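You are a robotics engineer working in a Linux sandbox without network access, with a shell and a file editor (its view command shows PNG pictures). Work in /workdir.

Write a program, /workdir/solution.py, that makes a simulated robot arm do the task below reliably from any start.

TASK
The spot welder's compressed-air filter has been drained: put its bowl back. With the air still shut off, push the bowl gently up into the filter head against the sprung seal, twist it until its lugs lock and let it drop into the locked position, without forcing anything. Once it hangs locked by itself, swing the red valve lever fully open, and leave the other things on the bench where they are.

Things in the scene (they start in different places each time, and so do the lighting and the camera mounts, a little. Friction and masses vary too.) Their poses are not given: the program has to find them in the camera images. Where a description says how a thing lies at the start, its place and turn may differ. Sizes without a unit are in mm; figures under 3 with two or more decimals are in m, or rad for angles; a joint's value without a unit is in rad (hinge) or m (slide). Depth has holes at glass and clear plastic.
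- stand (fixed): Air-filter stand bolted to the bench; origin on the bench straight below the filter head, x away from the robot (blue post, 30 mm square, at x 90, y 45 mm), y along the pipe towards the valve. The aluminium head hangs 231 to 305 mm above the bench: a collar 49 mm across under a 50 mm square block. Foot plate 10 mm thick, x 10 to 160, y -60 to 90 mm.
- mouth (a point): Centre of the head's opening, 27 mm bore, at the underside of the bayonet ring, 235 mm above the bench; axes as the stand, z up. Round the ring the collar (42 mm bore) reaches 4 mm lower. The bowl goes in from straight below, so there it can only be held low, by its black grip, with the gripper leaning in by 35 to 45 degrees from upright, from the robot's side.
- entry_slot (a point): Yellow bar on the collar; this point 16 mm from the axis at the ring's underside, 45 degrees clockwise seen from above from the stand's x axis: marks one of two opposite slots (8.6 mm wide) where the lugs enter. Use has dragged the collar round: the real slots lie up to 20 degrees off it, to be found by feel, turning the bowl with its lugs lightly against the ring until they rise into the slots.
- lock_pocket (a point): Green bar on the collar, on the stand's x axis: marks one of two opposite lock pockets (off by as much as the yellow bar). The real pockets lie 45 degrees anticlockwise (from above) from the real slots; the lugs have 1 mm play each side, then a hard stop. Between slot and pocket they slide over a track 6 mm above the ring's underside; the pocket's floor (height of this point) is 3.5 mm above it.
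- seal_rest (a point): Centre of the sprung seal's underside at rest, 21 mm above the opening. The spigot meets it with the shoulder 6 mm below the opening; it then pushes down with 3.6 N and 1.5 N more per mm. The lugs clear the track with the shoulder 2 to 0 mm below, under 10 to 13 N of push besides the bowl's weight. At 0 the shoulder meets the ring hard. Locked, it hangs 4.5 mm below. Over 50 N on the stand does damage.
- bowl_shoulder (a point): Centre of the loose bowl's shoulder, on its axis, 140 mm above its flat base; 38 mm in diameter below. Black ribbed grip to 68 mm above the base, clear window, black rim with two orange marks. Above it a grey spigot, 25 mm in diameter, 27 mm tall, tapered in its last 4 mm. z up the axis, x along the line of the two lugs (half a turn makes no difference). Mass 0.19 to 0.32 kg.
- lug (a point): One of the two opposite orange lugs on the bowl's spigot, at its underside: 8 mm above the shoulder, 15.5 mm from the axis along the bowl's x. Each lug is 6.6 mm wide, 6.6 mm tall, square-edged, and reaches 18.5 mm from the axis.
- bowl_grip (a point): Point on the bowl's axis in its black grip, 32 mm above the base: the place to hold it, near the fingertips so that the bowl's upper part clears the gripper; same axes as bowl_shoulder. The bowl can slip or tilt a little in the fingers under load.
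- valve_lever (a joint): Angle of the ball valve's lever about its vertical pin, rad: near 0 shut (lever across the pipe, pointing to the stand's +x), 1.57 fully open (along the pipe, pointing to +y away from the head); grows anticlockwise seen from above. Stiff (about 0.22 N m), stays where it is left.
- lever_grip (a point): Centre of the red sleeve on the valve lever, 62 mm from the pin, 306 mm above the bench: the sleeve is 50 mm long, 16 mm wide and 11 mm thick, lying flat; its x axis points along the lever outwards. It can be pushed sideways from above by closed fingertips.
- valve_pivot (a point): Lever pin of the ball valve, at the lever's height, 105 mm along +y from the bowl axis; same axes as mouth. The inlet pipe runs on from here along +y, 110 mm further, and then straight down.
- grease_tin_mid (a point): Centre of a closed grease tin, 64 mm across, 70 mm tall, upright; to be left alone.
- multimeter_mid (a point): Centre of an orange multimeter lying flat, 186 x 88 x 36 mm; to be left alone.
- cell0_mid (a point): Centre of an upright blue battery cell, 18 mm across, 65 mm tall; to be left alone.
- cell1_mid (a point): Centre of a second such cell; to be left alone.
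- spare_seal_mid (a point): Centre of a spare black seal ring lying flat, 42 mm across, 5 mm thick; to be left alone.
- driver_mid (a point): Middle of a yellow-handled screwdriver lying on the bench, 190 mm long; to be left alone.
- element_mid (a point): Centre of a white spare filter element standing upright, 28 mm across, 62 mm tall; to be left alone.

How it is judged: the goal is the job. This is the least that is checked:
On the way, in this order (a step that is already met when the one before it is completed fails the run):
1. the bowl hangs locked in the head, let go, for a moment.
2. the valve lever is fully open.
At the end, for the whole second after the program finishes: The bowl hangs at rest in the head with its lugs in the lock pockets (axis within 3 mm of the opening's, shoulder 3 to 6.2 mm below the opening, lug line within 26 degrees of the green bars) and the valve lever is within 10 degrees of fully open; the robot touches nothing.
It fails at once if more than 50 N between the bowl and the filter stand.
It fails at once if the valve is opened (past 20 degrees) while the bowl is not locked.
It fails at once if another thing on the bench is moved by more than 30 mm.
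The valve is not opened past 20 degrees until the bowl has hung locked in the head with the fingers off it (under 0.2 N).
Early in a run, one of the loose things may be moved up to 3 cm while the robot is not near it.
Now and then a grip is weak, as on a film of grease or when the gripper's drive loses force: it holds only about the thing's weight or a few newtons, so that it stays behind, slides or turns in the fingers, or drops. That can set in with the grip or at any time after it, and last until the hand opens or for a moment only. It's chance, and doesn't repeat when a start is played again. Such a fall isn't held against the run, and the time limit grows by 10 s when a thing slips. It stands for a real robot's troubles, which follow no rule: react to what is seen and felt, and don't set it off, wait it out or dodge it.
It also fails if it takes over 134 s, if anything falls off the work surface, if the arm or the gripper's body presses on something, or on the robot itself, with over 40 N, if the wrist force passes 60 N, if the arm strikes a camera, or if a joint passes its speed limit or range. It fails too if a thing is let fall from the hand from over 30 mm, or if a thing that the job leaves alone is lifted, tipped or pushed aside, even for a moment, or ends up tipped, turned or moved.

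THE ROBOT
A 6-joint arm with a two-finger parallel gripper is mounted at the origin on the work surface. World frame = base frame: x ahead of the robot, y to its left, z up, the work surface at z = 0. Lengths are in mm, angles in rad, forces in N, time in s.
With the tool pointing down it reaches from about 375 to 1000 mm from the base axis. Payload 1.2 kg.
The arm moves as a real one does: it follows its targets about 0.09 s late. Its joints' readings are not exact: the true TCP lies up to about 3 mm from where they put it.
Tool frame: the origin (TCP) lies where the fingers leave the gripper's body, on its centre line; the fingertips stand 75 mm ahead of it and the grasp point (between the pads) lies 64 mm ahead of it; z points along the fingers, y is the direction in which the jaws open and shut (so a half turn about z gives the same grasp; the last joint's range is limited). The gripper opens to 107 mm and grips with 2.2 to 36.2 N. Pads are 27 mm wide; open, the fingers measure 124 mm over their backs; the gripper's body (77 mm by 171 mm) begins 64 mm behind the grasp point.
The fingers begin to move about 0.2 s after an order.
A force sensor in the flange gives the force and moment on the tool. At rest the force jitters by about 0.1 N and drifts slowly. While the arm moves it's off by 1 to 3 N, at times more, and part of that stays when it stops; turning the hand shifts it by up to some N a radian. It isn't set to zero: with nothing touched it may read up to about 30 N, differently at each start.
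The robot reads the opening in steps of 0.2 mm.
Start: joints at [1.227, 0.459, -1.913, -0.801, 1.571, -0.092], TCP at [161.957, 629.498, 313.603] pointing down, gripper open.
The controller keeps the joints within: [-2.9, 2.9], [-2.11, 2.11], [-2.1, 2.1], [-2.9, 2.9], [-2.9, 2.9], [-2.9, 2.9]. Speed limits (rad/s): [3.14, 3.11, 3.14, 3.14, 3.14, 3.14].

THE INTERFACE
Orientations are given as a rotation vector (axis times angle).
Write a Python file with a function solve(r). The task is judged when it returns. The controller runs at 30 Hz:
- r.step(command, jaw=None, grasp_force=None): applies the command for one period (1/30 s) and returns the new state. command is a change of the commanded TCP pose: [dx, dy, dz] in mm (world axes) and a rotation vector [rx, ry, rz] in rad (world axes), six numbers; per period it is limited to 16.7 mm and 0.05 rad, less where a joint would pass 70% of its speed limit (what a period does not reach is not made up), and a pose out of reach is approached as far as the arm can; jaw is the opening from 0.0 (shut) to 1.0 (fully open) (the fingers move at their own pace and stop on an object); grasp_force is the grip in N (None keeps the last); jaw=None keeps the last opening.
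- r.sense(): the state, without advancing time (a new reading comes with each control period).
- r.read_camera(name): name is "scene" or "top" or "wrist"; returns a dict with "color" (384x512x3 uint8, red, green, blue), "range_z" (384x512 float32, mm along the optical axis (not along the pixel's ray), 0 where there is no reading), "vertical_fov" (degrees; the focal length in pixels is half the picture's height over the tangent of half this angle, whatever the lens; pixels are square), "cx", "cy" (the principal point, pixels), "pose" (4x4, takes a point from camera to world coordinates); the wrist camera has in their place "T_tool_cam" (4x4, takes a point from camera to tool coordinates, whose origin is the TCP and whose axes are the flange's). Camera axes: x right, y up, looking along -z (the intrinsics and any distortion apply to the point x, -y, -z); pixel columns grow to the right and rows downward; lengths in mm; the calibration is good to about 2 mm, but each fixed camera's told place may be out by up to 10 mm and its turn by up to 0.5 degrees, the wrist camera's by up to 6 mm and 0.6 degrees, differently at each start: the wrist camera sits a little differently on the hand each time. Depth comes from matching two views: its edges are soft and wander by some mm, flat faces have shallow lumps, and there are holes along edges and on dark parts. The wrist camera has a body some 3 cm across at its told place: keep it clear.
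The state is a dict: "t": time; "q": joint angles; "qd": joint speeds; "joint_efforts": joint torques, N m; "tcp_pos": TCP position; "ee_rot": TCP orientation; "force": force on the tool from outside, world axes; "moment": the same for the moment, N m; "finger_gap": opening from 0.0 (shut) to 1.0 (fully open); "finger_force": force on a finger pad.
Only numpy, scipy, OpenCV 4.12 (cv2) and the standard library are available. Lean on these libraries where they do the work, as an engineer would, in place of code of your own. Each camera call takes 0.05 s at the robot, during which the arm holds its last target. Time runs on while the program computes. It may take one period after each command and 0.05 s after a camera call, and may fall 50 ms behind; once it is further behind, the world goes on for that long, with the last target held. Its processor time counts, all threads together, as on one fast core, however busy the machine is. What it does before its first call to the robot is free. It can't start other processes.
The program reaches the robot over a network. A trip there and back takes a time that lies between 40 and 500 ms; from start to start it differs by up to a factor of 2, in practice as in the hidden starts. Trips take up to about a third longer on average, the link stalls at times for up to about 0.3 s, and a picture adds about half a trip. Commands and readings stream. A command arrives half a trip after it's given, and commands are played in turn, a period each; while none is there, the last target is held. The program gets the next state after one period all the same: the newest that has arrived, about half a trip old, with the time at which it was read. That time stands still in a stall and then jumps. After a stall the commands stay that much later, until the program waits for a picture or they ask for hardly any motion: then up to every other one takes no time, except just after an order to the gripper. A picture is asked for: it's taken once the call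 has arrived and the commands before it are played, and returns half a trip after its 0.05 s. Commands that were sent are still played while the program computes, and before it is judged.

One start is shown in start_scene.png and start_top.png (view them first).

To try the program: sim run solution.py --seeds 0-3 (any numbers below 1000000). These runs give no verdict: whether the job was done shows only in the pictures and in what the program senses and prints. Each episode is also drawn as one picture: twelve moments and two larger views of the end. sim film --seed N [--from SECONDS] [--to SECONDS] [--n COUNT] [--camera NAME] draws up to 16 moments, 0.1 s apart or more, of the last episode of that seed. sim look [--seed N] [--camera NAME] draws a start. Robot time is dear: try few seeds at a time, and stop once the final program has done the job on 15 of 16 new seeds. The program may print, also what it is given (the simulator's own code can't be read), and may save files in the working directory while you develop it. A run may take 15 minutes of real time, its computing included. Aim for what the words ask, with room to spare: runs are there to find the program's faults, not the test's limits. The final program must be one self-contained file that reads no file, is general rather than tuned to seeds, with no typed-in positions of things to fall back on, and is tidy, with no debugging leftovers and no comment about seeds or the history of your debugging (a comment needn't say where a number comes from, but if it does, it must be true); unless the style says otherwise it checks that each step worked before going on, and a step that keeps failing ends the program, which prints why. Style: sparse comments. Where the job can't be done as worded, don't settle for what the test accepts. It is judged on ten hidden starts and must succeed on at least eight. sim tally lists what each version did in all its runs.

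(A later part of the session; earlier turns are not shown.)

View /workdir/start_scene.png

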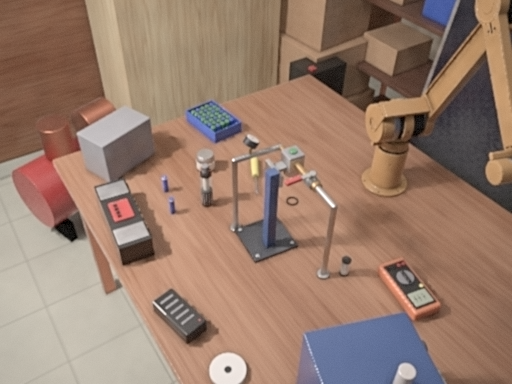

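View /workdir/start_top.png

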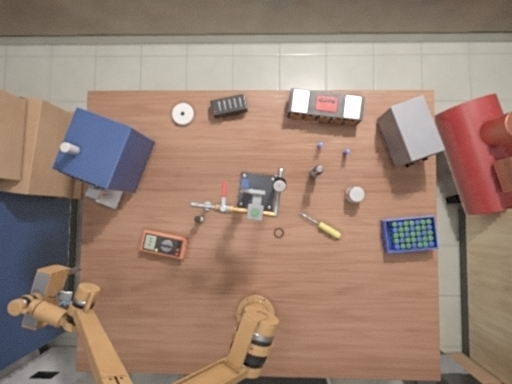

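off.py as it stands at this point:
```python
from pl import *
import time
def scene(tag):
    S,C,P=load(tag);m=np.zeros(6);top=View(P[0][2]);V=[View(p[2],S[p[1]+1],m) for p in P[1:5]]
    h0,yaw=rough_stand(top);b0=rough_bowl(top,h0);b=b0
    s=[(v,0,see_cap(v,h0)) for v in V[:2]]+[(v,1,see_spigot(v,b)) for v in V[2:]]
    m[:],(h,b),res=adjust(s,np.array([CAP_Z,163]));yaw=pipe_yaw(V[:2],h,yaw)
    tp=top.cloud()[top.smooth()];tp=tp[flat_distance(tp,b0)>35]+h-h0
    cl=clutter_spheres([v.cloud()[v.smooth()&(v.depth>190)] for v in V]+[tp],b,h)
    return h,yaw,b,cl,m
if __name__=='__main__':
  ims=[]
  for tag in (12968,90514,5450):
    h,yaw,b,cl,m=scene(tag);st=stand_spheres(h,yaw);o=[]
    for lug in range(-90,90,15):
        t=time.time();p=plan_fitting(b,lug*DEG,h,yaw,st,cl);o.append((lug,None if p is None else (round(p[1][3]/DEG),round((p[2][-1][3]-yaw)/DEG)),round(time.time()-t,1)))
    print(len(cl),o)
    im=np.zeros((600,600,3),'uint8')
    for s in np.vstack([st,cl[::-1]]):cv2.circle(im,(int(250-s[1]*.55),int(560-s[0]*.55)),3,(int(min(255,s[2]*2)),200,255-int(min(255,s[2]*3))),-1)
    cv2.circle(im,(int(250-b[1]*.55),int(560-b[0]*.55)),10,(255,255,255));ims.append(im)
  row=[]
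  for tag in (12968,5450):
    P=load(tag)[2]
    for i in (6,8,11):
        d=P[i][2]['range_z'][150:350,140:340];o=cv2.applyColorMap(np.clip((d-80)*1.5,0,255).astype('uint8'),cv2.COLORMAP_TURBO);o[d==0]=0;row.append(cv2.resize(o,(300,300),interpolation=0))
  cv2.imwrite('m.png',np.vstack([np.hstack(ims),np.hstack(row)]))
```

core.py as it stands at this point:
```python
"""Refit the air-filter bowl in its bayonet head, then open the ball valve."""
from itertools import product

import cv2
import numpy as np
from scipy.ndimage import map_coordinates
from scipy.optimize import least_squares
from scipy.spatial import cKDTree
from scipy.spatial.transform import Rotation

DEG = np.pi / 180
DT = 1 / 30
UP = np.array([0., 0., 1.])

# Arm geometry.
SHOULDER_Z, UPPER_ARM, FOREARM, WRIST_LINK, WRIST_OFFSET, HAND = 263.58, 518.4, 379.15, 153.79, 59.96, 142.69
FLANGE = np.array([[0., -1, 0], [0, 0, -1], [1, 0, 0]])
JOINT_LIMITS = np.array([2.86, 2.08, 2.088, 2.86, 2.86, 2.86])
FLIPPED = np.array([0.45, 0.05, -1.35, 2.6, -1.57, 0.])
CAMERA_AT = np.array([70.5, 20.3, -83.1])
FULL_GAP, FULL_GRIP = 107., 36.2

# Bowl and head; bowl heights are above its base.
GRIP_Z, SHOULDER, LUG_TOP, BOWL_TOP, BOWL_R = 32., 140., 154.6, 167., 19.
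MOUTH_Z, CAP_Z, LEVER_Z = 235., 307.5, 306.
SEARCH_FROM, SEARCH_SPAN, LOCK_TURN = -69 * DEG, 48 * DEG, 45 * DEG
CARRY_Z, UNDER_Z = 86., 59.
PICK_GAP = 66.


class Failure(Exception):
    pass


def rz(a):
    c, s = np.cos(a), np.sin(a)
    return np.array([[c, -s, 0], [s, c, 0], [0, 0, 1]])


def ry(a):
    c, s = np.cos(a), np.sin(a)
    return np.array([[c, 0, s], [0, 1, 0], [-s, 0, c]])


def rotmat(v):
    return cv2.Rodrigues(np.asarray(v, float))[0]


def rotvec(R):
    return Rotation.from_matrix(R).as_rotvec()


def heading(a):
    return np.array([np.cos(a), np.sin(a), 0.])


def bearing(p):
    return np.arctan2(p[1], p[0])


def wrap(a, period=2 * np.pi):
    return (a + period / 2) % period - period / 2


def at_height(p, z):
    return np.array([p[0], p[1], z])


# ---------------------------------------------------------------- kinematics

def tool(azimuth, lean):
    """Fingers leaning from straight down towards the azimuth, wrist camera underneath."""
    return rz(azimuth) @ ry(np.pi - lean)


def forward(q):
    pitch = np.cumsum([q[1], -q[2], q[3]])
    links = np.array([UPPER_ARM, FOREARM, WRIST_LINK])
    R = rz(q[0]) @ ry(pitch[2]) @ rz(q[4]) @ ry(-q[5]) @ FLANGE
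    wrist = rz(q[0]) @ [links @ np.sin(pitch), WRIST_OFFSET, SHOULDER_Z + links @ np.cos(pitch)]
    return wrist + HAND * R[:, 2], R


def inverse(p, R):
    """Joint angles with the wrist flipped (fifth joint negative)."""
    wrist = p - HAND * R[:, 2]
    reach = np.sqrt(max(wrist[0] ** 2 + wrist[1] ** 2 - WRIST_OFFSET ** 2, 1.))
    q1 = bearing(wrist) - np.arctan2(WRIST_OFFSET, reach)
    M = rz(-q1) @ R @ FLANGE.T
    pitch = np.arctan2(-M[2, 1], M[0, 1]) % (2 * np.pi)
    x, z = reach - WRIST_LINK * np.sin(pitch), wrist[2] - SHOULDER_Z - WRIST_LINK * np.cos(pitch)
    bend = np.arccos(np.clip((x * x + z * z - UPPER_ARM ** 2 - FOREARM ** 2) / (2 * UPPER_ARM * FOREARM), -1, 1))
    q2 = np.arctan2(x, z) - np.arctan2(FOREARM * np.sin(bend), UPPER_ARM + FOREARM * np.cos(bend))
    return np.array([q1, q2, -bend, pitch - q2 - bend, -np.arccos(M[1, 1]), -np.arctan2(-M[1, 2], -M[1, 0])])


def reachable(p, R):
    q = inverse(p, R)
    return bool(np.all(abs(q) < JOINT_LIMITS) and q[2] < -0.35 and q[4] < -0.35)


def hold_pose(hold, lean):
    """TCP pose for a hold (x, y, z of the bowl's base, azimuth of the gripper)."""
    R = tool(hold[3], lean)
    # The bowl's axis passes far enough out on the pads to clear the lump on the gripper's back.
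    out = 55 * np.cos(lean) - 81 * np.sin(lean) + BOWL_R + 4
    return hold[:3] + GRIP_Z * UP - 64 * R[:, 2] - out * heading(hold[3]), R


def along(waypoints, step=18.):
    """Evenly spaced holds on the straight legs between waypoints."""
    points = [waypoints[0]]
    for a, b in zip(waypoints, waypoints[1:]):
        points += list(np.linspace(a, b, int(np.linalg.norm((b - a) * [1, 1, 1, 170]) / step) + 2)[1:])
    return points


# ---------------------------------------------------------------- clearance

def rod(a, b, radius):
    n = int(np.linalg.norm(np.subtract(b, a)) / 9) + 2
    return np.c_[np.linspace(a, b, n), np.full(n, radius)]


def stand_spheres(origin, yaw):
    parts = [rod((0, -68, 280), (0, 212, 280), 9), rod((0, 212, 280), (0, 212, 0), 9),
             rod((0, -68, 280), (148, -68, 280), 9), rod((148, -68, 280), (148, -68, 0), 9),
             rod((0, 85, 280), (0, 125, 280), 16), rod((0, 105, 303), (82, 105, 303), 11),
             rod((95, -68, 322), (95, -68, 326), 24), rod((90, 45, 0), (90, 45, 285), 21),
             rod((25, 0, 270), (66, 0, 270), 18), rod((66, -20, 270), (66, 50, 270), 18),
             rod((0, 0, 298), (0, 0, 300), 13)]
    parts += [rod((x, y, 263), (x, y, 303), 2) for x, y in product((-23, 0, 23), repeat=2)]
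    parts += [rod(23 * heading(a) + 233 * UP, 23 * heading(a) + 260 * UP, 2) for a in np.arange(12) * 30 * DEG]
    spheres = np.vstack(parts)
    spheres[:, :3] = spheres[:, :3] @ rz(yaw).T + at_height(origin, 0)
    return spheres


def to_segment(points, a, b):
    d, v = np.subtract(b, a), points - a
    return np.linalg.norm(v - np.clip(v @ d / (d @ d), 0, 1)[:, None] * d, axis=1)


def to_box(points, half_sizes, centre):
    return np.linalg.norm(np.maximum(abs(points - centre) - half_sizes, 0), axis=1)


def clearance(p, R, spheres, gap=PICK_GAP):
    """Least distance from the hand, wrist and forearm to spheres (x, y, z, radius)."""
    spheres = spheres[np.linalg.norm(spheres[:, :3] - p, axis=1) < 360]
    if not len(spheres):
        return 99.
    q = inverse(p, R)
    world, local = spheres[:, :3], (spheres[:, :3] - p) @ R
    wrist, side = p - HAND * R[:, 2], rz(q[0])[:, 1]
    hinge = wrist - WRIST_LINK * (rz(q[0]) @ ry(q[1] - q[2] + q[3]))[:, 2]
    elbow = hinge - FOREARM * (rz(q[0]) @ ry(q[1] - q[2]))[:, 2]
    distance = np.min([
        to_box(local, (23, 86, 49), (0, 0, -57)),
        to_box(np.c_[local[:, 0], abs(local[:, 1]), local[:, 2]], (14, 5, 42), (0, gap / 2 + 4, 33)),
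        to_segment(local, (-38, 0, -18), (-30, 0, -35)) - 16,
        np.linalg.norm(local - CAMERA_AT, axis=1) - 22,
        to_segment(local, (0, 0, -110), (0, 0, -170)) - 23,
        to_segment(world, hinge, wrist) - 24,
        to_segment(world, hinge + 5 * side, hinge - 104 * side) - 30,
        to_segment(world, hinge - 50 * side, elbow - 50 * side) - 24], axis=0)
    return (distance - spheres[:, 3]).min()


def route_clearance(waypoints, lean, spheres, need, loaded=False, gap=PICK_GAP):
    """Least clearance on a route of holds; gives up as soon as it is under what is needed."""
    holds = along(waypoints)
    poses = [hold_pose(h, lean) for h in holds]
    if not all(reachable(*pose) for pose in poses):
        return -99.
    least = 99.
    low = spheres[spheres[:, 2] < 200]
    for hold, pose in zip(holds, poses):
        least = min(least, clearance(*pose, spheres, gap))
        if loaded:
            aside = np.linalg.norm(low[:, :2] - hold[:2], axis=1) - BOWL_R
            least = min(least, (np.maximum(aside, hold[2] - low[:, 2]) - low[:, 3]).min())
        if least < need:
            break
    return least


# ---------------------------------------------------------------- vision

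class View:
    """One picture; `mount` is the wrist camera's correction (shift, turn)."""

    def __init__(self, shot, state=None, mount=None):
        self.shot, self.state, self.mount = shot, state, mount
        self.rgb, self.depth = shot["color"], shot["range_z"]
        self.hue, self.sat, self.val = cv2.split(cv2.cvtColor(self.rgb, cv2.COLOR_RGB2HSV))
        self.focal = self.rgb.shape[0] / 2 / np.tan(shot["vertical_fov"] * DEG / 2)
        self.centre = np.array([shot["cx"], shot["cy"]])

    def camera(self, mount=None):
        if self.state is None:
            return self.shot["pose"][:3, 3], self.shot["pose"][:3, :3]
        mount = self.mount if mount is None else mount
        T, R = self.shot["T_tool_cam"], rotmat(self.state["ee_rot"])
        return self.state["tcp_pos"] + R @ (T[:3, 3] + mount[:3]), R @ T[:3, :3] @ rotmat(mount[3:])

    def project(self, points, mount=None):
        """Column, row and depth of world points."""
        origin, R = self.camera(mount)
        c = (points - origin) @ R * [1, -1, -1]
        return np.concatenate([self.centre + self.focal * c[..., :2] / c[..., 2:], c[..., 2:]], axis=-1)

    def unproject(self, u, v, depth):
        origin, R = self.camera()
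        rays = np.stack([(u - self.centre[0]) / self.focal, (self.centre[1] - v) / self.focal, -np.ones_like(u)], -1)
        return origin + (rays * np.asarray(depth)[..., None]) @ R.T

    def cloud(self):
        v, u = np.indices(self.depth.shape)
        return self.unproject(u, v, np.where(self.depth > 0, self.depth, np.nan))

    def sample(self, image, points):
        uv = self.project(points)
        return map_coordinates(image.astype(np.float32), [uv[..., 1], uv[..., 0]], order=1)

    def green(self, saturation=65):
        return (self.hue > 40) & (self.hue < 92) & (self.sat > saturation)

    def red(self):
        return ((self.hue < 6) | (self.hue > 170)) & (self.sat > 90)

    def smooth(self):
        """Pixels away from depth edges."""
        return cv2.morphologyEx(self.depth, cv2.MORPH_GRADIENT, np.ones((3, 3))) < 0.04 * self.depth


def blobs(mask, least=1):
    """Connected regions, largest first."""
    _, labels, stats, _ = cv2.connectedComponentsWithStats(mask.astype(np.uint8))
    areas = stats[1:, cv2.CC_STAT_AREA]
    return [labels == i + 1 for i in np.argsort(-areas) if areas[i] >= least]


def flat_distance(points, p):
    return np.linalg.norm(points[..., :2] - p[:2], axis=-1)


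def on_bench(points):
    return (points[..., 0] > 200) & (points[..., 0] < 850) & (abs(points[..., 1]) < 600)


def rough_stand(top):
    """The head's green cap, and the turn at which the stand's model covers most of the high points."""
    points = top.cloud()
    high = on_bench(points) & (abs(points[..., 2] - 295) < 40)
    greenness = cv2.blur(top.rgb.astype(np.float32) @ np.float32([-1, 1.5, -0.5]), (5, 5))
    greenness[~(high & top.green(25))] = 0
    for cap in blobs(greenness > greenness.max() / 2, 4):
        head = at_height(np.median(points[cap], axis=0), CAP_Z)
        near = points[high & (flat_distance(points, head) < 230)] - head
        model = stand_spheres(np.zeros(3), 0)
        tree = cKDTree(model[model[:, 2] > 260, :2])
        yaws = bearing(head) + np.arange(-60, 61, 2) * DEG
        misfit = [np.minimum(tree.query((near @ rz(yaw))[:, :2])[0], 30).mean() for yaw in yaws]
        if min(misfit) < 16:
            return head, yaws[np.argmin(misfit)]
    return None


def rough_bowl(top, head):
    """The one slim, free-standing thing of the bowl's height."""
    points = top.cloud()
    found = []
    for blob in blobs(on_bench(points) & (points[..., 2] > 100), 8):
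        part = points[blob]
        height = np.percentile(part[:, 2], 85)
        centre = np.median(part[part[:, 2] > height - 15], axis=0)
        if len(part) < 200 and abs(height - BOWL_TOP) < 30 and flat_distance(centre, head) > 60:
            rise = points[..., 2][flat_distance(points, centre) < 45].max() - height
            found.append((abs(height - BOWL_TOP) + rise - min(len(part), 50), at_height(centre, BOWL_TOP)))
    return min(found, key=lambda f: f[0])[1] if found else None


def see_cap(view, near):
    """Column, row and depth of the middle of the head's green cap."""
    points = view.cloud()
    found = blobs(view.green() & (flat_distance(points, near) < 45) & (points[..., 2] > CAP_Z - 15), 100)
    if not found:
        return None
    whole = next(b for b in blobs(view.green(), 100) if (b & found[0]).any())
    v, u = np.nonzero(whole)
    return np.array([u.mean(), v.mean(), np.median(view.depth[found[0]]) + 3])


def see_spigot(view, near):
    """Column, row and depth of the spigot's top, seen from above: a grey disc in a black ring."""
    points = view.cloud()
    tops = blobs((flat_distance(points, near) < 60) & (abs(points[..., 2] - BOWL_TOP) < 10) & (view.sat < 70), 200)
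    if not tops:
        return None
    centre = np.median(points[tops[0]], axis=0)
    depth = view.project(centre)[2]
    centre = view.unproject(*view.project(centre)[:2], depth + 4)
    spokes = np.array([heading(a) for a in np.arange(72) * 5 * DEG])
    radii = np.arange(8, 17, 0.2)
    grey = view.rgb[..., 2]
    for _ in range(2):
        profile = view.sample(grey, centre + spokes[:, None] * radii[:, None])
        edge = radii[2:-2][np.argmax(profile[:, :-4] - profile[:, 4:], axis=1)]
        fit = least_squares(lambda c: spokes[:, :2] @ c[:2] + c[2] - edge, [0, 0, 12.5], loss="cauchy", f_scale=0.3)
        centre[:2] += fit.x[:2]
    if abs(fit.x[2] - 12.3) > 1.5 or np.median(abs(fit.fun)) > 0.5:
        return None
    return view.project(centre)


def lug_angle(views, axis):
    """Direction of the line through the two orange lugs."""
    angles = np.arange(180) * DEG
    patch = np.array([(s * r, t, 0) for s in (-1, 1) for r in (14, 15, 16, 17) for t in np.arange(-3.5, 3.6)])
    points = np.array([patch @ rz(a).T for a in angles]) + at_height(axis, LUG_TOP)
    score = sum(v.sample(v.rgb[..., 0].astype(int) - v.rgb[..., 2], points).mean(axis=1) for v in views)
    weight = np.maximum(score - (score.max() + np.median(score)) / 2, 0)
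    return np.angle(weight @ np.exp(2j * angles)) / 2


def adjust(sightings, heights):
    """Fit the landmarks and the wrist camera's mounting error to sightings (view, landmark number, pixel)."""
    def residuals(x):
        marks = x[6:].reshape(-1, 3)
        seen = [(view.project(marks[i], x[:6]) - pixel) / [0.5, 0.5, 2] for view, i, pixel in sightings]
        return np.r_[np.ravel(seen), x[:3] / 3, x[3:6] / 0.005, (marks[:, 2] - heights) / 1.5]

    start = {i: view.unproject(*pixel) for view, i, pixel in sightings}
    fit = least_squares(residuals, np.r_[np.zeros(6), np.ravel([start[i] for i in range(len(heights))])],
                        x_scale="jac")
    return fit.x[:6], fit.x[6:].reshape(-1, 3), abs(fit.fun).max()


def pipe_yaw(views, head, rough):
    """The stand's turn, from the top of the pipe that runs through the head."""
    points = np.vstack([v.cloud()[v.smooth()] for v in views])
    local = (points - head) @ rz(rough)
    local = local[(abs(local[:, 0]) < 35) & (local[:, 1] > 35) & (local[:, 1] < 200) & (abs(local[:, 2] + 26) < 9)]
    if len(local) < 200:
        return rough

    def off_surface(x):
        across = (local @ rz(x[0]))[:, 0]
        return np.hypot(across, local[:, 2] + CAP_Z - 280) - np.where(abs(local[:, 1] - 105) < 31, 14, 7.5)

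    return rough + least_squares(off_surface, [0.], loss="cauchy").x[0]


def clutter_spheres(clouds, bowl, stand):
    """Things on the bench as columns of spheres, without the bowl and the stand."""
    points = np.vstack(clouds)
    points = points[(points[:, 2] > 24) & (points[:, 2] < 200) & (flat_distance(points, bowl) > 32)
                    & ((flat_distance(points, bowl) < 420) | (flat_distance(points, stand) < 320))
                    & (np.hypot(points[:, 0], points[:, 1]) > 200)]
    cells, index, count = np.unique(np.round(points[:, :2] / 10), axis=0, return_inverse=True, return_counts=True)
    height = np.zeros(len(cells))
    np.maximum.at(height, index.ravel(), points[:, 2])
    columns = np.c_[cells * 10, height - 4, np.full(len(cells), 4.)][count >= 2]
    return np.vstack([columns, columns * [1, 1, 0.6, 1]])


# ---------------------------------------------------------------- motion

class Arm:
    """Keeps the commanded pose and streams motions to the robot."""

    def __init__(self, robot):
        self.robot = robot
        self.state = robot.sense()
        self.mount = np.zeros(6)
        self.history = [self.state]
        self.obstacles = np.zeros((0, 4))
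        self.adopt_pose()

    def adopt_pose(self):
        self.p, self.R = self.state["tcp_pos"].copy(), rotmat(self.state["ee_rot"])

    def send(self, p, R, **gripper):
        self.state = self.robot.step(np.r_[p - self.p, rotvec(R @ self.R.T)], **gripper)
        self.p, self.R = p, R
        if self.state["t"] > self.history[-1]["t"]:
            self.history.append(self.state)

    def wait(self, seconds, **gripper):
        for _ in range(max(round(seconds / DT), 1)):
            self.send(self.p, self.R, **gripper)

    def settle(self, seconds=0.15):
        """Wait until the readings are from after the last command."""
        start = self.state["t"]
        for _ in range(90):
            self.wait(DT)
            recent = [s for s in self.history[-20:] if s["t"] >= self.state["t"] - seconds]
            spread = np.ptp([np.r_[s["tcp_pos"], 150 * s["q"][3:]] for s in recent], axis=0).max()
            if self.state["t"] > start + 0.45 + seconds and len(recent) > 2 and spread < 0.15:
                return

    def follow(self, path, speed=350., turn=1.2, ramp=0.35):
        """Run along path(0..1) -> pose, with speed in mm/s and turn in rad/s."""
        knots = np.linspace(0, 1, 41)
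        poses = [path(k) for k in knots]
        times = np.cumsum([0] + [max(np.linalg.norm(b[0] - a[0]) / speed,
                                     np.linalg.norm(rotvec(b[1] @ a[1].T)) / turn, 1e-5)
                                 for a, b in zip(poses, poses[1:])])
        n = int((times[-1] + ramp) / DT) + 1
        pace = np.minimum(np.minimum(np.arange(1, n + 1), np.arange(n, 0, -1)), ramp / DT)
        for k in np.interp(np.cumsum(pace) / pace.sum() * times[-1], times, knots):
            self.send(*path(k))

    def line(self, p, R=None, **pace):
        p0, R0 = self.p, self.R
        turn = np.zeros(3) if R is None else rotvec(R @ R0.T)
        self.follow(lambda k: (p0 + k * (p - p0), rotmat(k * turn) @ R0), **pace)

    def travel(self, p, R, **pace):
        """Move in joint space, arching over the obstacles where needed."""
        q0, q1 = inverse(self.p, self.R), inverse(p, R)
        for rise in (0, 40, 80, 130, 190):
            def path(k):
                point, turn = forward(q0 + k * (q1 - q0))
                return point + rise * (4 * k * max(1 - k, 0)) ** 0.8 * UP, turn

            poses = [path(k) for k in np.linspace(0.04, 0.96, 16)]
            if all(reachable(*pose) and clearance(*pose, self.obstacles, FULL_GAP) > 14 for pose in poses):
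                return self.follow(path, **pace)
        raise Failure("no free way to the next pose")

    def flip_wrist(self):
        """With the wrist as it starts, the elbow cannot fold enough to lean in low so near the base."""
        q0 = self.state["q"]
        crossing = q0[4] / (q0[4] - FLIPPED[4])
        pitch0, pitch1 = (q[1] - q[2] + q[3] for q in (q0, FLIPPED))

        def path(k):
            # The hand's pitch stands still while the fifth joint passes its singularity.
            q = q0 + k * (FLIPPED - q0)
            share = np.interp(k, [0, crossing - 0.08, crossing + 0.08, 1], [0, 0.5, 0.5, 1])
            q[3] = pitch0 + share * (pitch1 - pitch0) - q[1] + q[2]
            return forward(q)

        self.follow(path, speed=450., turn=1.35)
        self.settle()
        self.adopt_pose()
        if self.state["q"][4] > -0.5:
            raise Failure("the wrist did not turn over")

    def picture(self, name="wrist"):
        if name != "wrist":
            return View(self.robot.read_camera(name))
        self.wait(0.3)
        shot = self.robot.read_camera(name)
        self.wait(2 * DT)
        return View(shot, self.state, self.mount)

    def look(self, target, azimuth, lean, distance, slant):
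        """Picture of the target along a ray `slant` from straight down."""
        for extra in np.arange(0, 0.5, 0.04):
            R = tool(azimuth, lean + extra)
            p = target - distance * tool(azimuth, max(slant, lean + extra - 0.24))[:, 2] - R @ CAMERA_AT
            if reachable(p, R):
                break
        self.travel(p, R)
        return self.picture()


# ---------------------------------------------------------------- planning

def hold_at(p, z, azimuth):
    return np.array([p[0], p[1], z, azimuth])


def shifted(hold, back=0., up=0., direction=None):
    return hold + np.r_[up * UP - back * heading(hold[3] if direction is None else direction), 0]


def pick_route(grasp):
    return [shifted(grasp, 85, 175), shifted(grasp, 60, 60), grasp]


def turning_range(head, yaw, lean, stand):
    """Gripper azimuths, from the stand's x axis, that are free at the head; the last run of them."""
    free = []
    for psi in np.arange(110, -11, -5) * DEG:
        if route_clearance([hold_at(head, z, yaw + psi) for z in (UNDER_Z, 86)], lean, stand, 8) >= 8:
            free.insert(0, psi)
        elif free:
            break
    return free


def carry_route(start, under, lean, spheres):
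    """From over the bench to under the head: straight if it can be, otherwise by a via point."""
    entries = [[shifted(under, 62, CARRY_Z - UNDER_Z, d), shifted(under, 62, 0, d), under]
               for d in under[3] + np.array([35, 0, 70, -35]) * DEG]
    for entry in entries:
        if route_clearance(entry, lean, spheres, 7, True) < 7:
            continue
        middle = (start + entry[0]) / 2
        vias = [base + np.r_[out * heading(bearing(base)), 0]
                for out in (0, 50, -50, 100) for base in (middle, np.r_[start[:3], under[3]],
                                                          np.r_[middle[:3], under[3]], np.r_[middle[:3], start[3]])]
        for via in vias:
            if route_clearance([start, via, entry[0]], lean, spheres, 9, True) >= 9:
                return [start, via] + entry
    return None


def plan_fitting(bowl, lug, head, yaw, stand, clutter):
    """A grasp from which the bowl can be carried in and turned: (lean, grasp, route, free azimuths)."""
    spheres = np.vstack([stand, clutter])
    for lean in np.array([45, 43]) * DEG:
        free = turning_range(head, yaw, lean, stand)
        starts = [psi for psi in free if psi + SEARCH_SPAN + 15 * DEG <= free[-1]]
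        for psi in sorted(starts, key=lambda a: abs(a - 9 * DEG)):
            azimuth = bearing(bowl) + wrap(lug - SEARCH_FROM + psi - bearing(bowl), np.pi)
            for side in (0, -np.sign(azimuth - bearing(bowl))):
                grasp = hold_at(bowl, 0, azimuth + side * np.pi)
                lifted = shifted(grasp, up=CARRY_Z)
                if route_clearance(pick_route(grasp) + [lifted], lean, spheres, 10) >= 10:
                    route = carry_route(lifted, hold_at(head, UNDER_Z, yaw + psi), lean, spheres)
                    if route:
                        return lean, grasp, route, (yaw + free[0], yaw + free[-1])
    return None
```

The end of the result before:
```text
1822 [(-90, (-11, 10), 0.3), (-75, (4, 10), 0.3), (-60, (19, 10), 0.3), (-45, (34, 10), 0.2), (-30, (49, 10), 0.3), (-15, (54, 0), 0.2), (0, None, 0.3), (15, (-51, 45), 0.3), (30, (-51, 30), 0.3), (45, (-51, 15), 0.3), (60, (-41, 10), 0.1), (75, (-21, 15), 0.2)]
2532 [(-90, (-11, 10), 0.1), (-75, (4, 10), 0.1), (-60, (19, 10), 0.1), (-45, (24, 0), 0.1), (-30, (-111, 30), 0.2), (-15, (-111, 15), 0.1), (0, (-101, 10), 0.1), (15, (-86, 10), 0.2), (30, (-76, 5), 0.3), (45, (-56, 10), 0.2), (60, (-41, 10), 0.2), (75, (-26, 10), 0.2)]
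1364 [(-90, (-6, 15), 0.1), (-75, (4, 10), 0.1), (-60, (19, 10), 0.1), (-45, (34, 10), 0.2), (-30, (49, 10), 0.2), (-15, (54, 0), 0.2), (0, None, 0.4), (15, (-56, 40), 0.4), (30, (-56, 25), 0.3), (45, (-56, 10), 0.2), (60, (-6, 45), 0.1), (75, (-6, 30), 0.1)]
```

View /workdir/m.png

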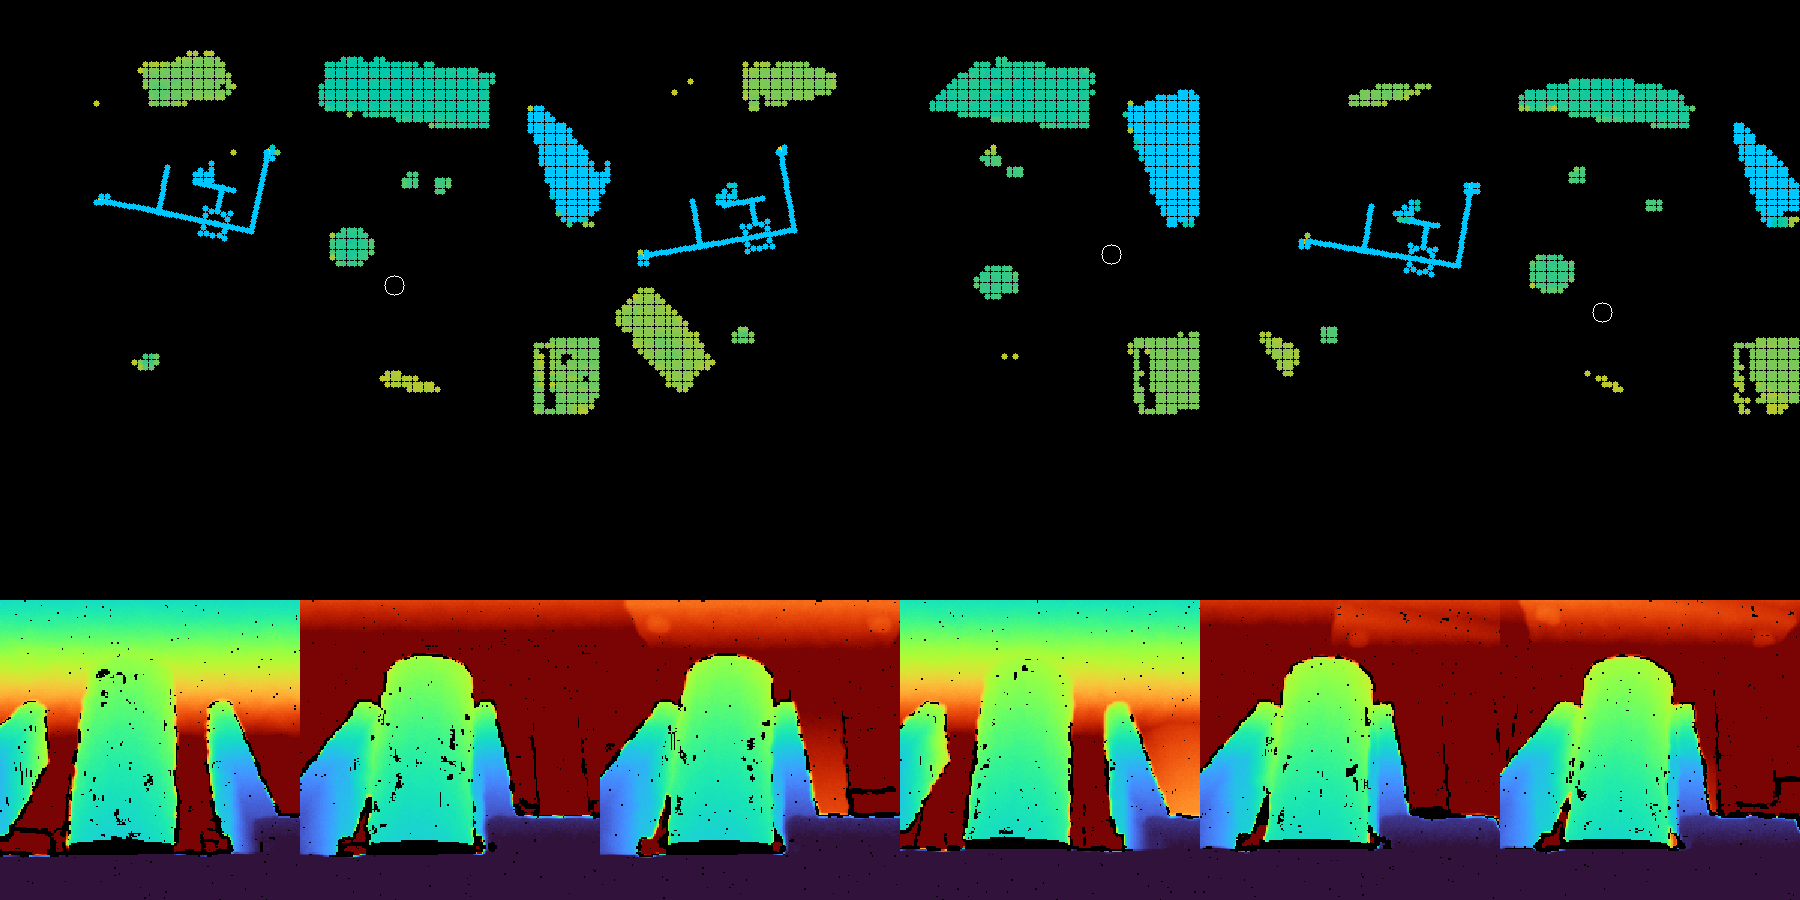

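```bash
cd /workdir; python3 - <<'E'
s=open('core.py').read()
s=s.replace('''class Failure(Exception):
    pass
''','''class Failure(Exception):
    """The job cannot go on."""


class Setback(Exception):
    """The bowl has to be put down and picked up afresh."""
''')
s=s.replace('''def adjust(''','''def see_grip(view, hold):
    """Base height, forward offset and forward tilt of the bowl between the fingers, or None."""
    local = (view.cloud()[view.smooth()] - at_height(hold, 0)) @ rz(hold[3])
    strip = local[(abs(local[:, 1]) < 7) & (abs(local[:, 0] + BOWL_R) < 30) & (local[:, 2] < hold[2] + 62)]
    strip = strip[strip[:, 2] > 13]
    if len(strip) < 120:
        return None
    tilt, offset = least_squares(lambda x: x[0] * (strip[:, 2] - hold[2] - GRIP_Z) + x[1] - BOWL_R + 0.4 - strip[:, 0],
                                 [0., np.median(strip[:, 0]) + BOWL_R], loss="soft_l1").x
    return np.percentile(strip[:, 2], 0.3), offset, tilt


def see_lever(view, pivot, yaw):
    points = view.cloud()[view.red() & view.smooth()]
    points = points[(abs(points[:, 2] - LEVER_Z - 4) < 10) & (abs(flat_distance(points, pivot) - 62) < 32)]
    if len(points) < 60:
        return None
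    across = np.percentile(wrap(bearing((points - pivot).T) - yaw), [10, 90])
    return across.mean()


def adjust(''')
s=s.replace('''        for extra in np.arange(0, 0.5, 0.04):
            R = tool(azimuth, lean + extra)
            p = target - distance * tool(azimuth, max(slant, lean + extra - 0.24))[:, 2] - R @ CAMERA_AT
            if reachable(p, R):
                break
        self.travel(p, R)
        return self.picture()''','''        for farther, extra in product((0, 40, 80, 120), np.arange(0, 0.5, 0.05)):
            R = tool(azimuth, lean + extra)
            p = target - (distance + farther) * tool(azimuth, max(slant, lean + extra - 0.24))[:, 2] - R @ CAMERA_AT
            if reachable(p, R) and clearance(p, R, self.obstacles, FULL_GAP) > 22:
                self.travel(p, R)
                return self.picture()
        raise Failure("no free place to look from")''')
open('core.py','w').write(s)
E
cat > job.py <<'E'


def plan_turn(bowl, lug, head, yaw, stand, clutter):
    """A grasp and a turn on the spot after which the bowl can be fitted."""
    spheres = np.vstack([stand, clutter])
    free = [a for a in np.arange(-90, 91, 15)
            if route_clearance(pick_route(hold_at(bowl, 0, bearing(bowl) + a * DEG)), LEANS[0], spheres, 10) >= 10]
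    for turn in (45, -45, 30, -30, 60, -60, 15, -15):
        grasps = [hold_at(bowl, 0, bearing(bowl) + a * DEG) for a in sorted(free, key=abs) if a + turn in free]
        for grasp in grasps:
            route = [shifted(grasp, up=LIFT_Z), grasp + [0, 0, LIFT_Z, turn * DEG]]
            if route_clearance(route, LEANS[0], spheres, 10) >= 10:
                if plan_fitting(bowl, lug + turn * DEG, head, yaw, stand, clutter):
                    return grasp, route[1]
                break
    raise Failure("there is no free way to grasp the bowl and carry it to the head")


# ---------------------------------------------------------------- the job

class Job:
    def __init__(self, robot):
        self.arm = Arm(robot)
        self.hold, self.lean = None, LEANS[0]

    def say(self, text):
        print(f"{self.arm.state['t']:6.1f} s  {text}")

    def run(self):
        self.survey()
        for _ in range(4):
            try:
                self.fetch()
                self.fit()
                break
            except Setback as reason:
                self.say(f"{reason}: starting again")
                self.put_down()
                self.find_bowl()
        else:
            raise Failure("the bowl could not be fitted in four tries")
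        self.withdraw()
        self.open_valve()

    # Looking

    def survey(self):
        arm = self.arm
        for _ in range(3):
            top = arm.picture("top")
            stand = rough_stand(top)
            if stand:
                break
        else:
            raise Failure("the filter stand is not seen")
        head, yaw = stand
        arm.obstacles = stand_spheres(head, yaw)
        arm.flip_wrist()
        self.cap_sightings = []
        for side, lean in ((-0.55, 0.55), (0.75, 0.7), (0.1, 0.5), (-0.2, 0.7)):
            view = arm.look(head, bearing(head) + side, lean, 225, lean + 0.22)
            pixel = see_cap(view, head)
            if pixel is not None:
                self.cap_sightings.append((view, 0, pixel))
            if len(self.cap_sightings) == 2:
                break
        else:
            raise Failure("the filter head is not seen from close by")
        self.head, self.yaw, self.rough_head, self.top = head, yaw, head, top
        self.bowl = self.first_place = rough_bowl(top, head)
        self.find_bowl()

    def find_bowl(self):
        """Two views from above, which also calibrate the wrist camera and fix the head's position."""
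        arm, sightings = self.arm, []
        for side in (0.85, -0.85, 0.6, -0.6, 0.85):
            if self.bowl is None:
                self.bowl = rough_bowl(arm.picture("top"), self.head)
            if self.bowl is None:
                continue
            view = arm.look(self.bowl, bearing(self.bowl) + side, 0.15, 215, 0)
            pixel = see_spigot(view, self.bowl)
            self.bowl = None if pixel is None else view.unproject(*pixel)
            if pixel is not None:
                sightings = sightings[-1:] + [(view, 1, pixel)]
            if len(sightings) == 2 and pixel is not None:
                mount, marks, misfit = adjust(self.cap_sightings + sightings, np.array([CAP_Z, SPIGOT_EDGE]))
                if misfit < 4:
                    break
        else:
            raise Failure("the bowl is not seen standing on the bench")
        arm.mount[:], (self.head, self.bowl) = mount, marks
        views = [s[0] for s in self.cap_sightings + sightings]
        self.yaw = pipe_yaw(views[:2], self.head, self.yaw)
        self.lug = lug_angle(views[2:], self.bowl)
        self.stand = stand_spheres(self.head, self.yaw)
        points = np.vstack([v.cloud()[v.smooth() & (v.depth > 190)] for v in views[:2]]
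                           + [self.top.cloud()[self.top.smooth()] + self.head - self.rough_head])
        if self.first_place is not None:
            points = points[flat_distance(points, self.first_place + self.head - self.rough_head) > 38]
        points = [points] + [v.cloud()[v.smooth() & (v.depth > 190)] for v in views[2:]]
        self.clutter = clutter_spheres(points, self.bowl, self.head)
        self.say(f"head at {self.head[:2].round(1)}, turned {self.yaw / DEG:.0f} deg; "
                 f"bowl at {self.bowl[:2].round(1)}, lugs at {self.lug / DEG:.0f} deg")

    def slip(self):
        """How far the bowl has sunk in the fingers; a lost or skewed bowl is a setback."""
        seen = see_grip(self.arm.picture(), self.hold)
        self.say(f"DBG grip {None if seen is None else np.array([seen[0]-self.hold[2],seen[1],seen[2]/DEG])} ff {self.arm.state['finger_force']:.1f}")
        if seen is None or abs(seen[1]) > 5 or abs(seen[2]) > 4 * DEG:
            raise Setback("the bowl is not upright in the fingers")
        return self.hold[2] - seen[0]

    def check_grip(self):
        if abs(self.slip()) > 4:
            raise Setback("the bowl has slid in the fingers")

    # Moving with the bowl

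    def set_hold(self, hold):
        self.hold = hold
        self.arm.send(*hold_pose(hold, self.lean))

    def move(self, *waypoints, **pace):
        holds = np.array([self.hold, *waypoints])
        lengths = np.cumsum(np.r_[0, np.linalg.norm(np.diff(holds, axis=0) * [1, 1, 1, 170], axis=1) + 1e-6])
        self.arm.follow(lambda k: hold_pose(np.array([np.interp(k * lengths[-1], lengths, c) for c in holds.T]),
                                            self.lean), **pace)
        self.hold = holds[-1]

    def measured(self, state=None):
        """Height and azimuth of the hold according to the joint readings."""
        state = state or self.arm.state
        R = rotmat(state["ee_rot"])
        p0, R0 = hold_pose(np.zeros(4), self.lean)
        return (state["tcp_pos"] - R @ R0.T @ p0)[2], self.hold[3] + wrap(bearing(R[:, 2]) - self.hold[3])

    def force(self, samples=2):
        return np.mean([s["force"] for s in self.arm.history[-samples:]], axis=0)

    def tare(self):
        self.arm.settle()
        self.zero = self.force(5)
        self.sag = self.hold[2] - self.measured()[0]

    def push(self, samples=2):
        """Upward push on the head, besides the bowl's weight."""
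        return self.zero[2] - self.force(samples)[2]

    def height(self):
        return self.measured()[0] + self.sag

    def creep(self, z, speed, limit, yielding=False):
        """Go straight up or down to z; stop, and return True, when the push passes the limit."""
        arm, sign, arrived = self.arm, np.sign(z - self.hold[2]), None
        while sign * (self.push() - limit) < 0:
            step = np.zeros(4)
            if not arm.stalled():
                step[2] = np.clip(z - self.hold[2], -speed * DT, speed * DT)
                if yielding:
                    aside = (self.force(4) - self.zero)[:2]
                    step[:2] = (aside - np.clip(aside, -2, 2)).clip(-6, 6) * 0.2 * DT
            self.set_hold(self.hold + step)
            if abs(z - self.hold[2]) < 1e-6:
                arrived = arrived or arm.state["t"]
                if abs(self.height() - z) < 0.3 or arm.state["t"] > arrived + 1:
                    return False
        self.set_hold(hold_at(self.hold, self.height(), self.hold[3]))
        return True

    def grip(self, gap):
        """Open to the gap, or close on the bowl if it is 0."""
        arm = self.arm
        arm.wait(0.3, jaw=gap / FULL_GAP, grasp_force=FULL_GRIP)
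        for _ in range(75):
            arm.wait(DT)
            gaps = [s["finger_gap"] * FULL_GAP for s in arm.history[-4:]]
            if np.ptp(gaps) < 0.3 and (abs(gaps[-1] - gap) < 3 or gap == 0 and gaps[-1] < 45):
                break
        if gap == 0 and abs(gaps[-1] - 2 * BOWL_R) > 3:
            raise Setback("the fingers did not close on the bowl")
        if gap > 0 and gaps[-1] < gap - 8:
            raise Failure("the fingers do not open")

    # Fetching

    def pick(self, grasp):
        arm, (high, near, _) = self.arm, pick_route(grasp)
        arm.obstacles = np.vstack([self.stand, rod(at_height(self.bowl, 0), at_height(self.bowl, 150), BOWL_R)])
        arm.wait(DT, jaw=PICK_GAP / FULL_GAP)
        arm.travel(*hold_pose(high, self.lean))
        arm.obstacles, self.hold = self.stand, high
        self.move(near, speed=250.)
        self.move(grasp, speed=120.)
        self.grip(0)
        self.move(shifted(grasp, up=LIFT_Z), speed=60.)
        self.check_grip()

    def fetch(self):
        surroundings = self.head, self.yaw, self.stand, self.clutter
        plan = plan_fitting(self.bowl, self.lug, *surroundings)
        if plan is None:
            self.lean = LEANS[0]
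            grasp, turned = plan_turn(self.bowl, self.lug, *surroundings)
            self.pick(grasp)
            self.move(turned, turn=0.7)
            raise Setback("the bowl had to be turned for a better grasp")
        self.lean, grasp, route, self.azimuths = plan
        self.say(f"DBG plan lean {self.lean/DEG:.0f} az {grasp[3]/DEG:.0f} psi {(route[-1][3]-self.yaw)/DEG:.0f} {(np.array(self.azimuths)-self.yaw)/DEG}")
        self.pick(grasp)
        self.move(*route[:-1], speed=170., turn=0.8, ramp=0.5)
        self.check_grip()
        self.move(route[-1], speed=90.)

    def put_down(self):
        raise Failure("not yet")

    # Fitting

    def fit(self):
        self.enter_bore()
        slot, ring = self.find_slot()
        self.home = ring + LUG_TOP - SHOULDER - 0.3
        self.say(f"slot found; DBG ring {ring:.2f} psi {(slot-self.yaw)/DEG:.1f} xy {self.hold[:2]-self.head[:2]}")
        self.creep(self.home - 8.5, 8., 8.)
        self.tare()
        self.lock(slot)

    def enter_bore(self):
        """Raise the spigot into the bore, trying round about if it meets the ring."""
        centre = self.hold.copy()
        tip_at_ring = MOUTH_Z - BOWL_TOP
        self.move(hold_at(centre, tip_at_ring - 3, centre[3]), speed=30.)
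        self.tare()
        offsets = [np.zeros(3)] + [3.5 * heading(centre[3] + a * DEG) for a in (0, 180, 90, 270)]
        for offset in offsets:
            self.move(hold_at(centre[:3] + offset, self.hold[2], centre[3]), speed=20., ramp=0.1)
            if not self.creep(tip_at_ring + 9.5, 4., 6., yielding=True) or self.hold[2] > tip_at_ring + 8:
                return
            self.say("the spigot met the ring")
            self.move(hold_at(self.hold, tip_at_ring - 2, centre[3]), speed=20., ramp=0.1)
            self.check_grip()
        raise Setback("the spigot does not enter the bore")

    def find_slot(self):
        """Turn with the lugs lightly on the ring until they rise: the slot's azimuth and the ring's height."""
        arm, start = self.arm, self.hold[3]
        nominal = MOUTH_Z - LUG_TOP
        if not self.creep(nominal + 5.5, 1.6, 3., yielding=True):
            self.check_grip()
            return start + 2 * DEG, nominal + 1.5
        ring = self.height()
        first, last = max(start - 12 * DEG, self.azimuths[0]), start + SEARCH_SPAN + 5 * DEG
        for sign, end in ((1, last), (-1, first)):
            pressing = False
            while sign * (end - self.hold[3]) > 0:
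                push, (z, azimuth) = self.push(), self.measured()
                z += self.sag
                if push > 25 or z > nominal + 8:
                    raise Setback("the lugs do not run smoothly on the ring")
                if pressing and push < 2.3 or z > ring + 1.3:
                    slot = azimuth + sign * 3 * DEG
                    self.move(hold_at(self.hold, self.hold[2], slot), turn=0.3, ramp=0.1)
                    if not self.creep(ring + 3, 2., 6.):
                        self.check_grip()
                        return slot, ring
                    pressing, ring = False, self.height()
                    continue
                pressing = pressing or push > 4.5
                if push > 4:
                    ring += 0.1 * (z - ring)
                step = [0, 0, np.clip((LIGHT_PUSH - push) * 0.11, -1.5, 0.6), sign * pressing * 7.5 * DEG]
                self.set_hold(self.hold + np.multiply(step, 0 if arm.stalled() else DT))
            self.check_grip()
        raise Setback("no slot was felt")

    def lock(self, slot):
        self.creep(self.home - 4, 5., 14.)
        self.creep(self.home+1.5, 1.5, 17.)
        self.arm.settle()
        self.say(f"DBG hard z {self.hold[2]-self.home:.2f} push {self.push(5):.1f}")
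        self.move(hold_at(self.hold,self.home-0.4,self.hold[3]),speed=3,ramp=.1)
        self.arm.settle()
        self.say(f"DBG pushed z {self.hold[2]-self.home:.2f} push {self.push(5):.1f}")
        self.move(hold_at(self.hold, self.hold[2], slot + LOCK_TURN), turn=0.35)
        self.arm.settle()
        self.say(f"DBG turned push {self.push(5):.1f}")
        self.move(hold_at(self.hold, self.hold[2], slot + LOCK_TURN+5*DEG), turn=0.05)
        self.move(hold_at(self.hold, self.hold[2], slot + LOCK_TURN), turn=0.1)
        caught=self.creep(self.home-8,1.5,-1.)
        self.say(f"DBG caught {caught} {self.hold[2]-self.home:.2f}")
        if not caught: raise Failure('not caught')
        self.slip()
        self.grip(PICK_GAP)
        self.slip()

    def withdraw(self):
        spheres = np.vstack([self.stand, self.clutter])
        low = shifted(self.hold, up=-7)
        for azimuth in [low[3], *(self.yaw + np.array([65, 80, 95, 50]) * DEG)]:
            turned = hold_at(low, low[2], azimuth)
            route = [low, turned, shifted(turned, 165), shifted(turned, 165, 230)]
            if route_clearance(route, self.lean, spheres, 7) >= 7:
                self.move(*route[:2], speed=150., turn=0.8)
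                self.move(route[2], speed=250.)
                self.move(route[3], speed=350.)
                return
        raise Failure("no free way out from under the head")

    # The valve

    def lever_pose(self, angle, rise=0.):
        """Closed fingertips against the clockwise side of the sleeve, with the lever at this angle."""
        R = tool(bearing(self.pivot), 0.33)
        R = R @ rz(bearing(heading(self.yaw + angle) @ R * [-1, -1, 1]))
        return self.pivot + rz(self.yaw + angle) @ [58, -16.5, rise] - 67 * R[:, 2], R

    def open_valve(self):
        arm = self.arm
        self.pivot = at_height(self.head + rz(self.yaw) @ [0, 105, 0], self.head[2] - CAP_Z + LEVER_Z)
        seen = [see_lever(s[0], self.pivot, self.yaw) for s in self.cap_sightings]
        angle = next((a for a in seen if a is not None), 0.)
        self.say(f"DBG lever {seen}")
        arm.wait(DT, jaw=0., grasp_force=10.)
        for _ in range(3):
            self.swing_lever(angle)
            view = arm.look(self.pivot + 50 * heading(self.yaw + 1.2), self.yaw + 0.6, 0.4, 250, 0.4)
            angle = see_lever(view, self.pivot, self.yaw)
            if angle is None:
                raise Failure("the valve lever is not seen")
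            self.say(f"valve lever at {angle / DEG:.0f} deg")
            if angle > 86 * DEG:
                return
        raise Failure("the valve lever does not open fully")

    def swing_lever(self, angle):
        arm, start = self.arm, angle - 8 * DEG
        arm.travel(*self.lever_pose(start, 50))
        arm.line(*self.lever_pose(start), speed=90.)
        angle = max(start, 85 * DEG)
        arm.follow(lambda k: self.lever_pose(start + k * (angle - start)), speed=45.)
        arm.settle()
        before = self.force(5)
        while angle < 93 * DEG and (before - self.force()) @ heading(self.yaw + np.pi) < 4:
            angle += 0 if arm.stalled() else 2.2 * DEG * DT
            arm.send(*self.lever_pose(angle))
        self.say(f"DBG lever end {angle/DEG:.1f}")
        arm.line(*self.lever_pose(angle - 7 * DEG), speed=60., ramp=0.15)
        arm.line(*self.lever_pose(angle - 7 * DEG, 55), speed=150.)


def solve(r):
    job = Job(r)
    try:
        job.run()
        job.say("done: the bowl is locked and the valve is open")
    except Failure as reason:
        job.say(f"stopped: {reason}")
    job.arm.wait(0.3)
E
python3 - <<'E'
s=open('/workdir/core.py').read()
s=s.replace("CARRY_Z, UNDER_Z = 86., 59.\nPICK_GAP = 66.","LIFT_Z, CARRY_Z, UNDER_Z = 24., 86., 59.\nLEANS = (45 * DEG, 43 * DEG)\nPICK_GAP, LIGHT_PUSH = 66., 6.5")
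s=s.replace("GRIP_Z, SHOULDER, LUG_TOP, BOWL_TOP, BOWL_R = 32., 140., 154.6, 167., 19.","GRIP_Z, SHOULDER, LUG_TOP, SPIGOT_EDGE, BOWL_TOP, BOWL_R = 32., 140., 154.6, 163., 167., 19.")
s=s.replace("np.array([45, 43]) * DEG","LEANS")
s=s.replace('''        if self.state["t"] > self.history[-1]["t"]:
            self.history.append(self.state)
''','''        self.stale += 1
        if self.state["t"] > self.history[-1]["t"]:
            self.history.append(self.state)
            self.stale = 0

    def stalled(self):
        return self.stale > 2
''').replace("        self.history = [self.state]\n","        self.history, self.stale = [self.state], 0\n")
open('/workdir/core.py','w').write(s)
E
cat core.py job.py > solution.py; python3 - <<'E'
import sys;sys.path.insert(0,'/workdir')
from off import *
import solution as so
for tag in (12968,5450):
    h,yaw,b,cl,m=scene(tag);S,C,P=load(tag)
    for p in P[6:]:
        if p[0]!='wrist':continue
        s=S[min(p[1]+1,len(S)-1)];R=rotmat(s['ee_rot']);p0,R0=hold_pose(np.zeros(4),45*DEG);H=np.r_[s['tcp_pos']-R@R0.T@p0,bearing(R[:,2])]
        g=see_grip(View(p[2],s,m),H);print(H,g and np.array([g[0]-H[2],g[1],g[2]/DEG]))
    j=so.Job.__new__(so.Job);j.yaw=yaw;j.pivot=at_height(h+rz(yaw)@[0,105,0],306)
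    print([see_lever(View(p[2],S[p[1]+1],m),j.pivot,yaw) for p in P[1:3]])
    for a in (-.1,.7,1.57):
        p,R=j.lever_pose(a,50);print(inverse(p,R),reachable(p,R),(bearing(-R[:,0])-yaw)/DEG,clearance(*j.lever_pose(a),stand_spheres(h,yaw),0))
E
```

```text
[ 498.33 -263.22   -0.24    0.95] [13.33  0.36  0.41]
[ 498.33 -263.34   -0.27    0.95] [13.69  0.42  0.53]
[554.85  38.58  58.78  -0.2 ] [0.98 0.46 0.23]
[611.65  63.46  58.75  -0.2 ] [1.22 0.43 0.44]
[611.75  63.36  82.79   0.64] [ 0.02 -0.05 -0.05]
[np.float64(0.026178299746857148), np.float64(-0.07242713793073507)]
[ 0.09  0.86 -0.71  2.82 -1.62  0.43] True -8.651378254419594 0.5319539456910043
[ 0.16  0.92 -0.59  2.88 -1.6  -0.35] False 41.657730922358795 -2.0978284445490942
[ 0.23  0.86 -0.71  2.81 -1.58 -1.16] True 92.3936754077312 8.611819408761292
[ 450.58 -277.2    -0.05    0.1 ] [13.23  1.18  0.51]
[ 450.61 -277.1    -0.29    0.1 ] [13.6   1.13  0.23]
[525.18  -6.02  58.73   0.01] [1.55 1.16 0.34]
[545.63  52.64  58.7    0.01] [1.24 1.15 0.29]
[545.25  52.08  81.55   0.46] [1.31 1.21 0.21]
[np.float64(0.054566445869657726), np.float64(-0.02898244331688571)]
[ 0.09  0.68 -1.05  2.65 -1.63  0.38] True -8.583943592563992 0.5793901195222055
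[ 0.17  0.72 -0.98  2.68 -1.6  -0.38] True 41.80071099135318 -2.0886129410605587
[ 0.24  0.68 -1.06  2.65 -1.58 -1.18] True 92.29296350740749 8.677421509680272
```

```bash
cd /workdir; python3 - <<'E'
s=open('job.py').read()
s=s.replace('''        R = tool(bearing(self.pivot), 0.33)
''','''        R = tool(bearing(self.pivot), self.lean)
''')
s=s.replace('''        angle = next((a for a in seen if a is not None), 0.)
''','''        angle = np.mean([a for a in seen if a is not None] or [0.])
        for self.lean in np.arange(0.3, 0.7, 0.05):
            if all(reachable(*self.lever_pose(a, 65)) for a in (-0.2, 0.3, 0.8, 1.6)):
                break
''')
open('job.py','w').write(s)
E
cat core.py job.py > solution.py; cat solution.py devwrap.py > dev.py; sim run dev.py --seeds 0-2
```

```text
seed 0: ran (76.07 s, 0.45 s of it while the program computed)
  peaks (forces smoothed over 0.04 s; joint_speed as a share of its limit): {'wrist_N': 26.52, 'joint_speed': 0.51}
  printed:
      13.2 s  head at [611.7  63.5], turned -12 deg; bowl at [ 498.3 -263.3], lugs at -15 deg
      13.2 s  DBG plan lean 45 az 54 psi 0 [  0. 110.]
      20.5 s  DBG grip [0.85 0.31 0.25] ff 36.2
      24.4 s  DBG grip [1.11 0.31 0.22] ff 36.2
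      38.5 s  DBG grip [ 0.99  0.4  -0.03] ff 36.2
      38.5 s  slot found; DBG ring 82.61 psi 7.8 xy [0. 0.]
      45.8 s  DBG hard z -0.07 push 23.8
      46.7 s  DBG pushed z -0.40 push 22.6
      50.0 s  DBG turned push 20.1
      57.6 s  DBG caught True -5.66
      58.5 s  DBG grip [1.18 0.64 0.05] ff 36.2
      60.2 s  DBG grip [ 1.34  0.51 -0.07] ff 0.0
      62.7 s  DBG lever [np.float64(0.030450557060123007), np.float64(-0.07261381498181123)]
      71.1 s  DBG lever end 91.3
      74.2 s  valve lever at 93 deg
      74.2 s  done: the bowl is locked and the valve is open
    log 12968 t 74.3833
seed 1: ran (65.14 s, 0.52 s of it while the program computed)
  peaks (forces smoothed over 0.04 s; joint_speed as a share of its limit): {'wrist_N': 28.42, 'joint_speed': 0.51}
  printed:
      15.4 s  head at [588.2 168.4], turned 10 deg; bowl at [ 556.1 -475. ], lugs at -77 deg
      15.4 s  DBG plan lean 45 az 2 psi 10 [-10. 100.]
      22.4 s  DBG grip [ 2.09  1.37 -0.1 ] ff 36.2
      27.9 s  DBG grip [ 2.08  1.31 -0.13] ff 36.2
      42.0 s  DBG grip [ 2.36  1.36 -0.15] ff 36.2
      42.0 s  slot found; DBG ring 81.68 psi 14.1 xy [0. 0.]
      49.5 s  DBG hard z -0.49 push 23.7
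      50.3 s  DBG pushed z -0.40 push 22.6
      53.7 s  DBG turned push 19.4
      63.1 s  DBG caught False -8.00
      63.1 s  stopped: not caught
    log 90514 t 63.3667
seed 2: ran (76.83 s, 0.33 s of it while the program computed)
  peaks (forces smoothed over 0.04 s; joint_speed as a share of its limit): {'wrist_N': 23.06, 'joint_speed': 0.54}
  printed:
      13.8 s  head at [545.6  52.4], turned -9 deg; bowl at [ 450.5 -277.1], lugs at -73 deg
      13.8 s  DBG plan lean 45 az 6 psi 10 [ -5. 110.]
      20.4 s  DBG grip [1.14 1.4  0.16] ff 36.2
      24.1 s  DBG grip [1.47 1.35 0.36] ff 36.2
      37.8 s  DBG grip [ 1.11  1.37 -0.11] ff 36.2
      37.8 s  slot found; DBG ring 81.86 psi 17.3 xy [0. 0.]
      44.7 s  DBG hard z -0.52 push 19.5
      45.6 s  DBG pushed z -0.40 push 14.2
      48.9 s  DBG turned push 11.2
      57.4 s  DBG caught True -5.62
      58.2 s  DBG grip [1.09 1.85 0.41] ff 36.4
      60.4 s  DBG grip [1.27 1.69 0.24] ff 0.0
      62.9 s  DBG lever [np.float64(0.05494380433898435), np.float64(-0.02618051672431653)]
      71.8 s  DBG lever end 91.7
      74.8 s  valve lever at 93 deg
      74.8 s  done: the bowl is locked and the valve is open
    log 5450 t 75.0917
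seed 0 drawn, picture: /workdir/pics/film_22_0.png
seed 1 drawn, picture: /workdir/pics/film_22_1.png
seed 2 drawn, picture: /workdir/pics/film_22_2.png
3 run
```

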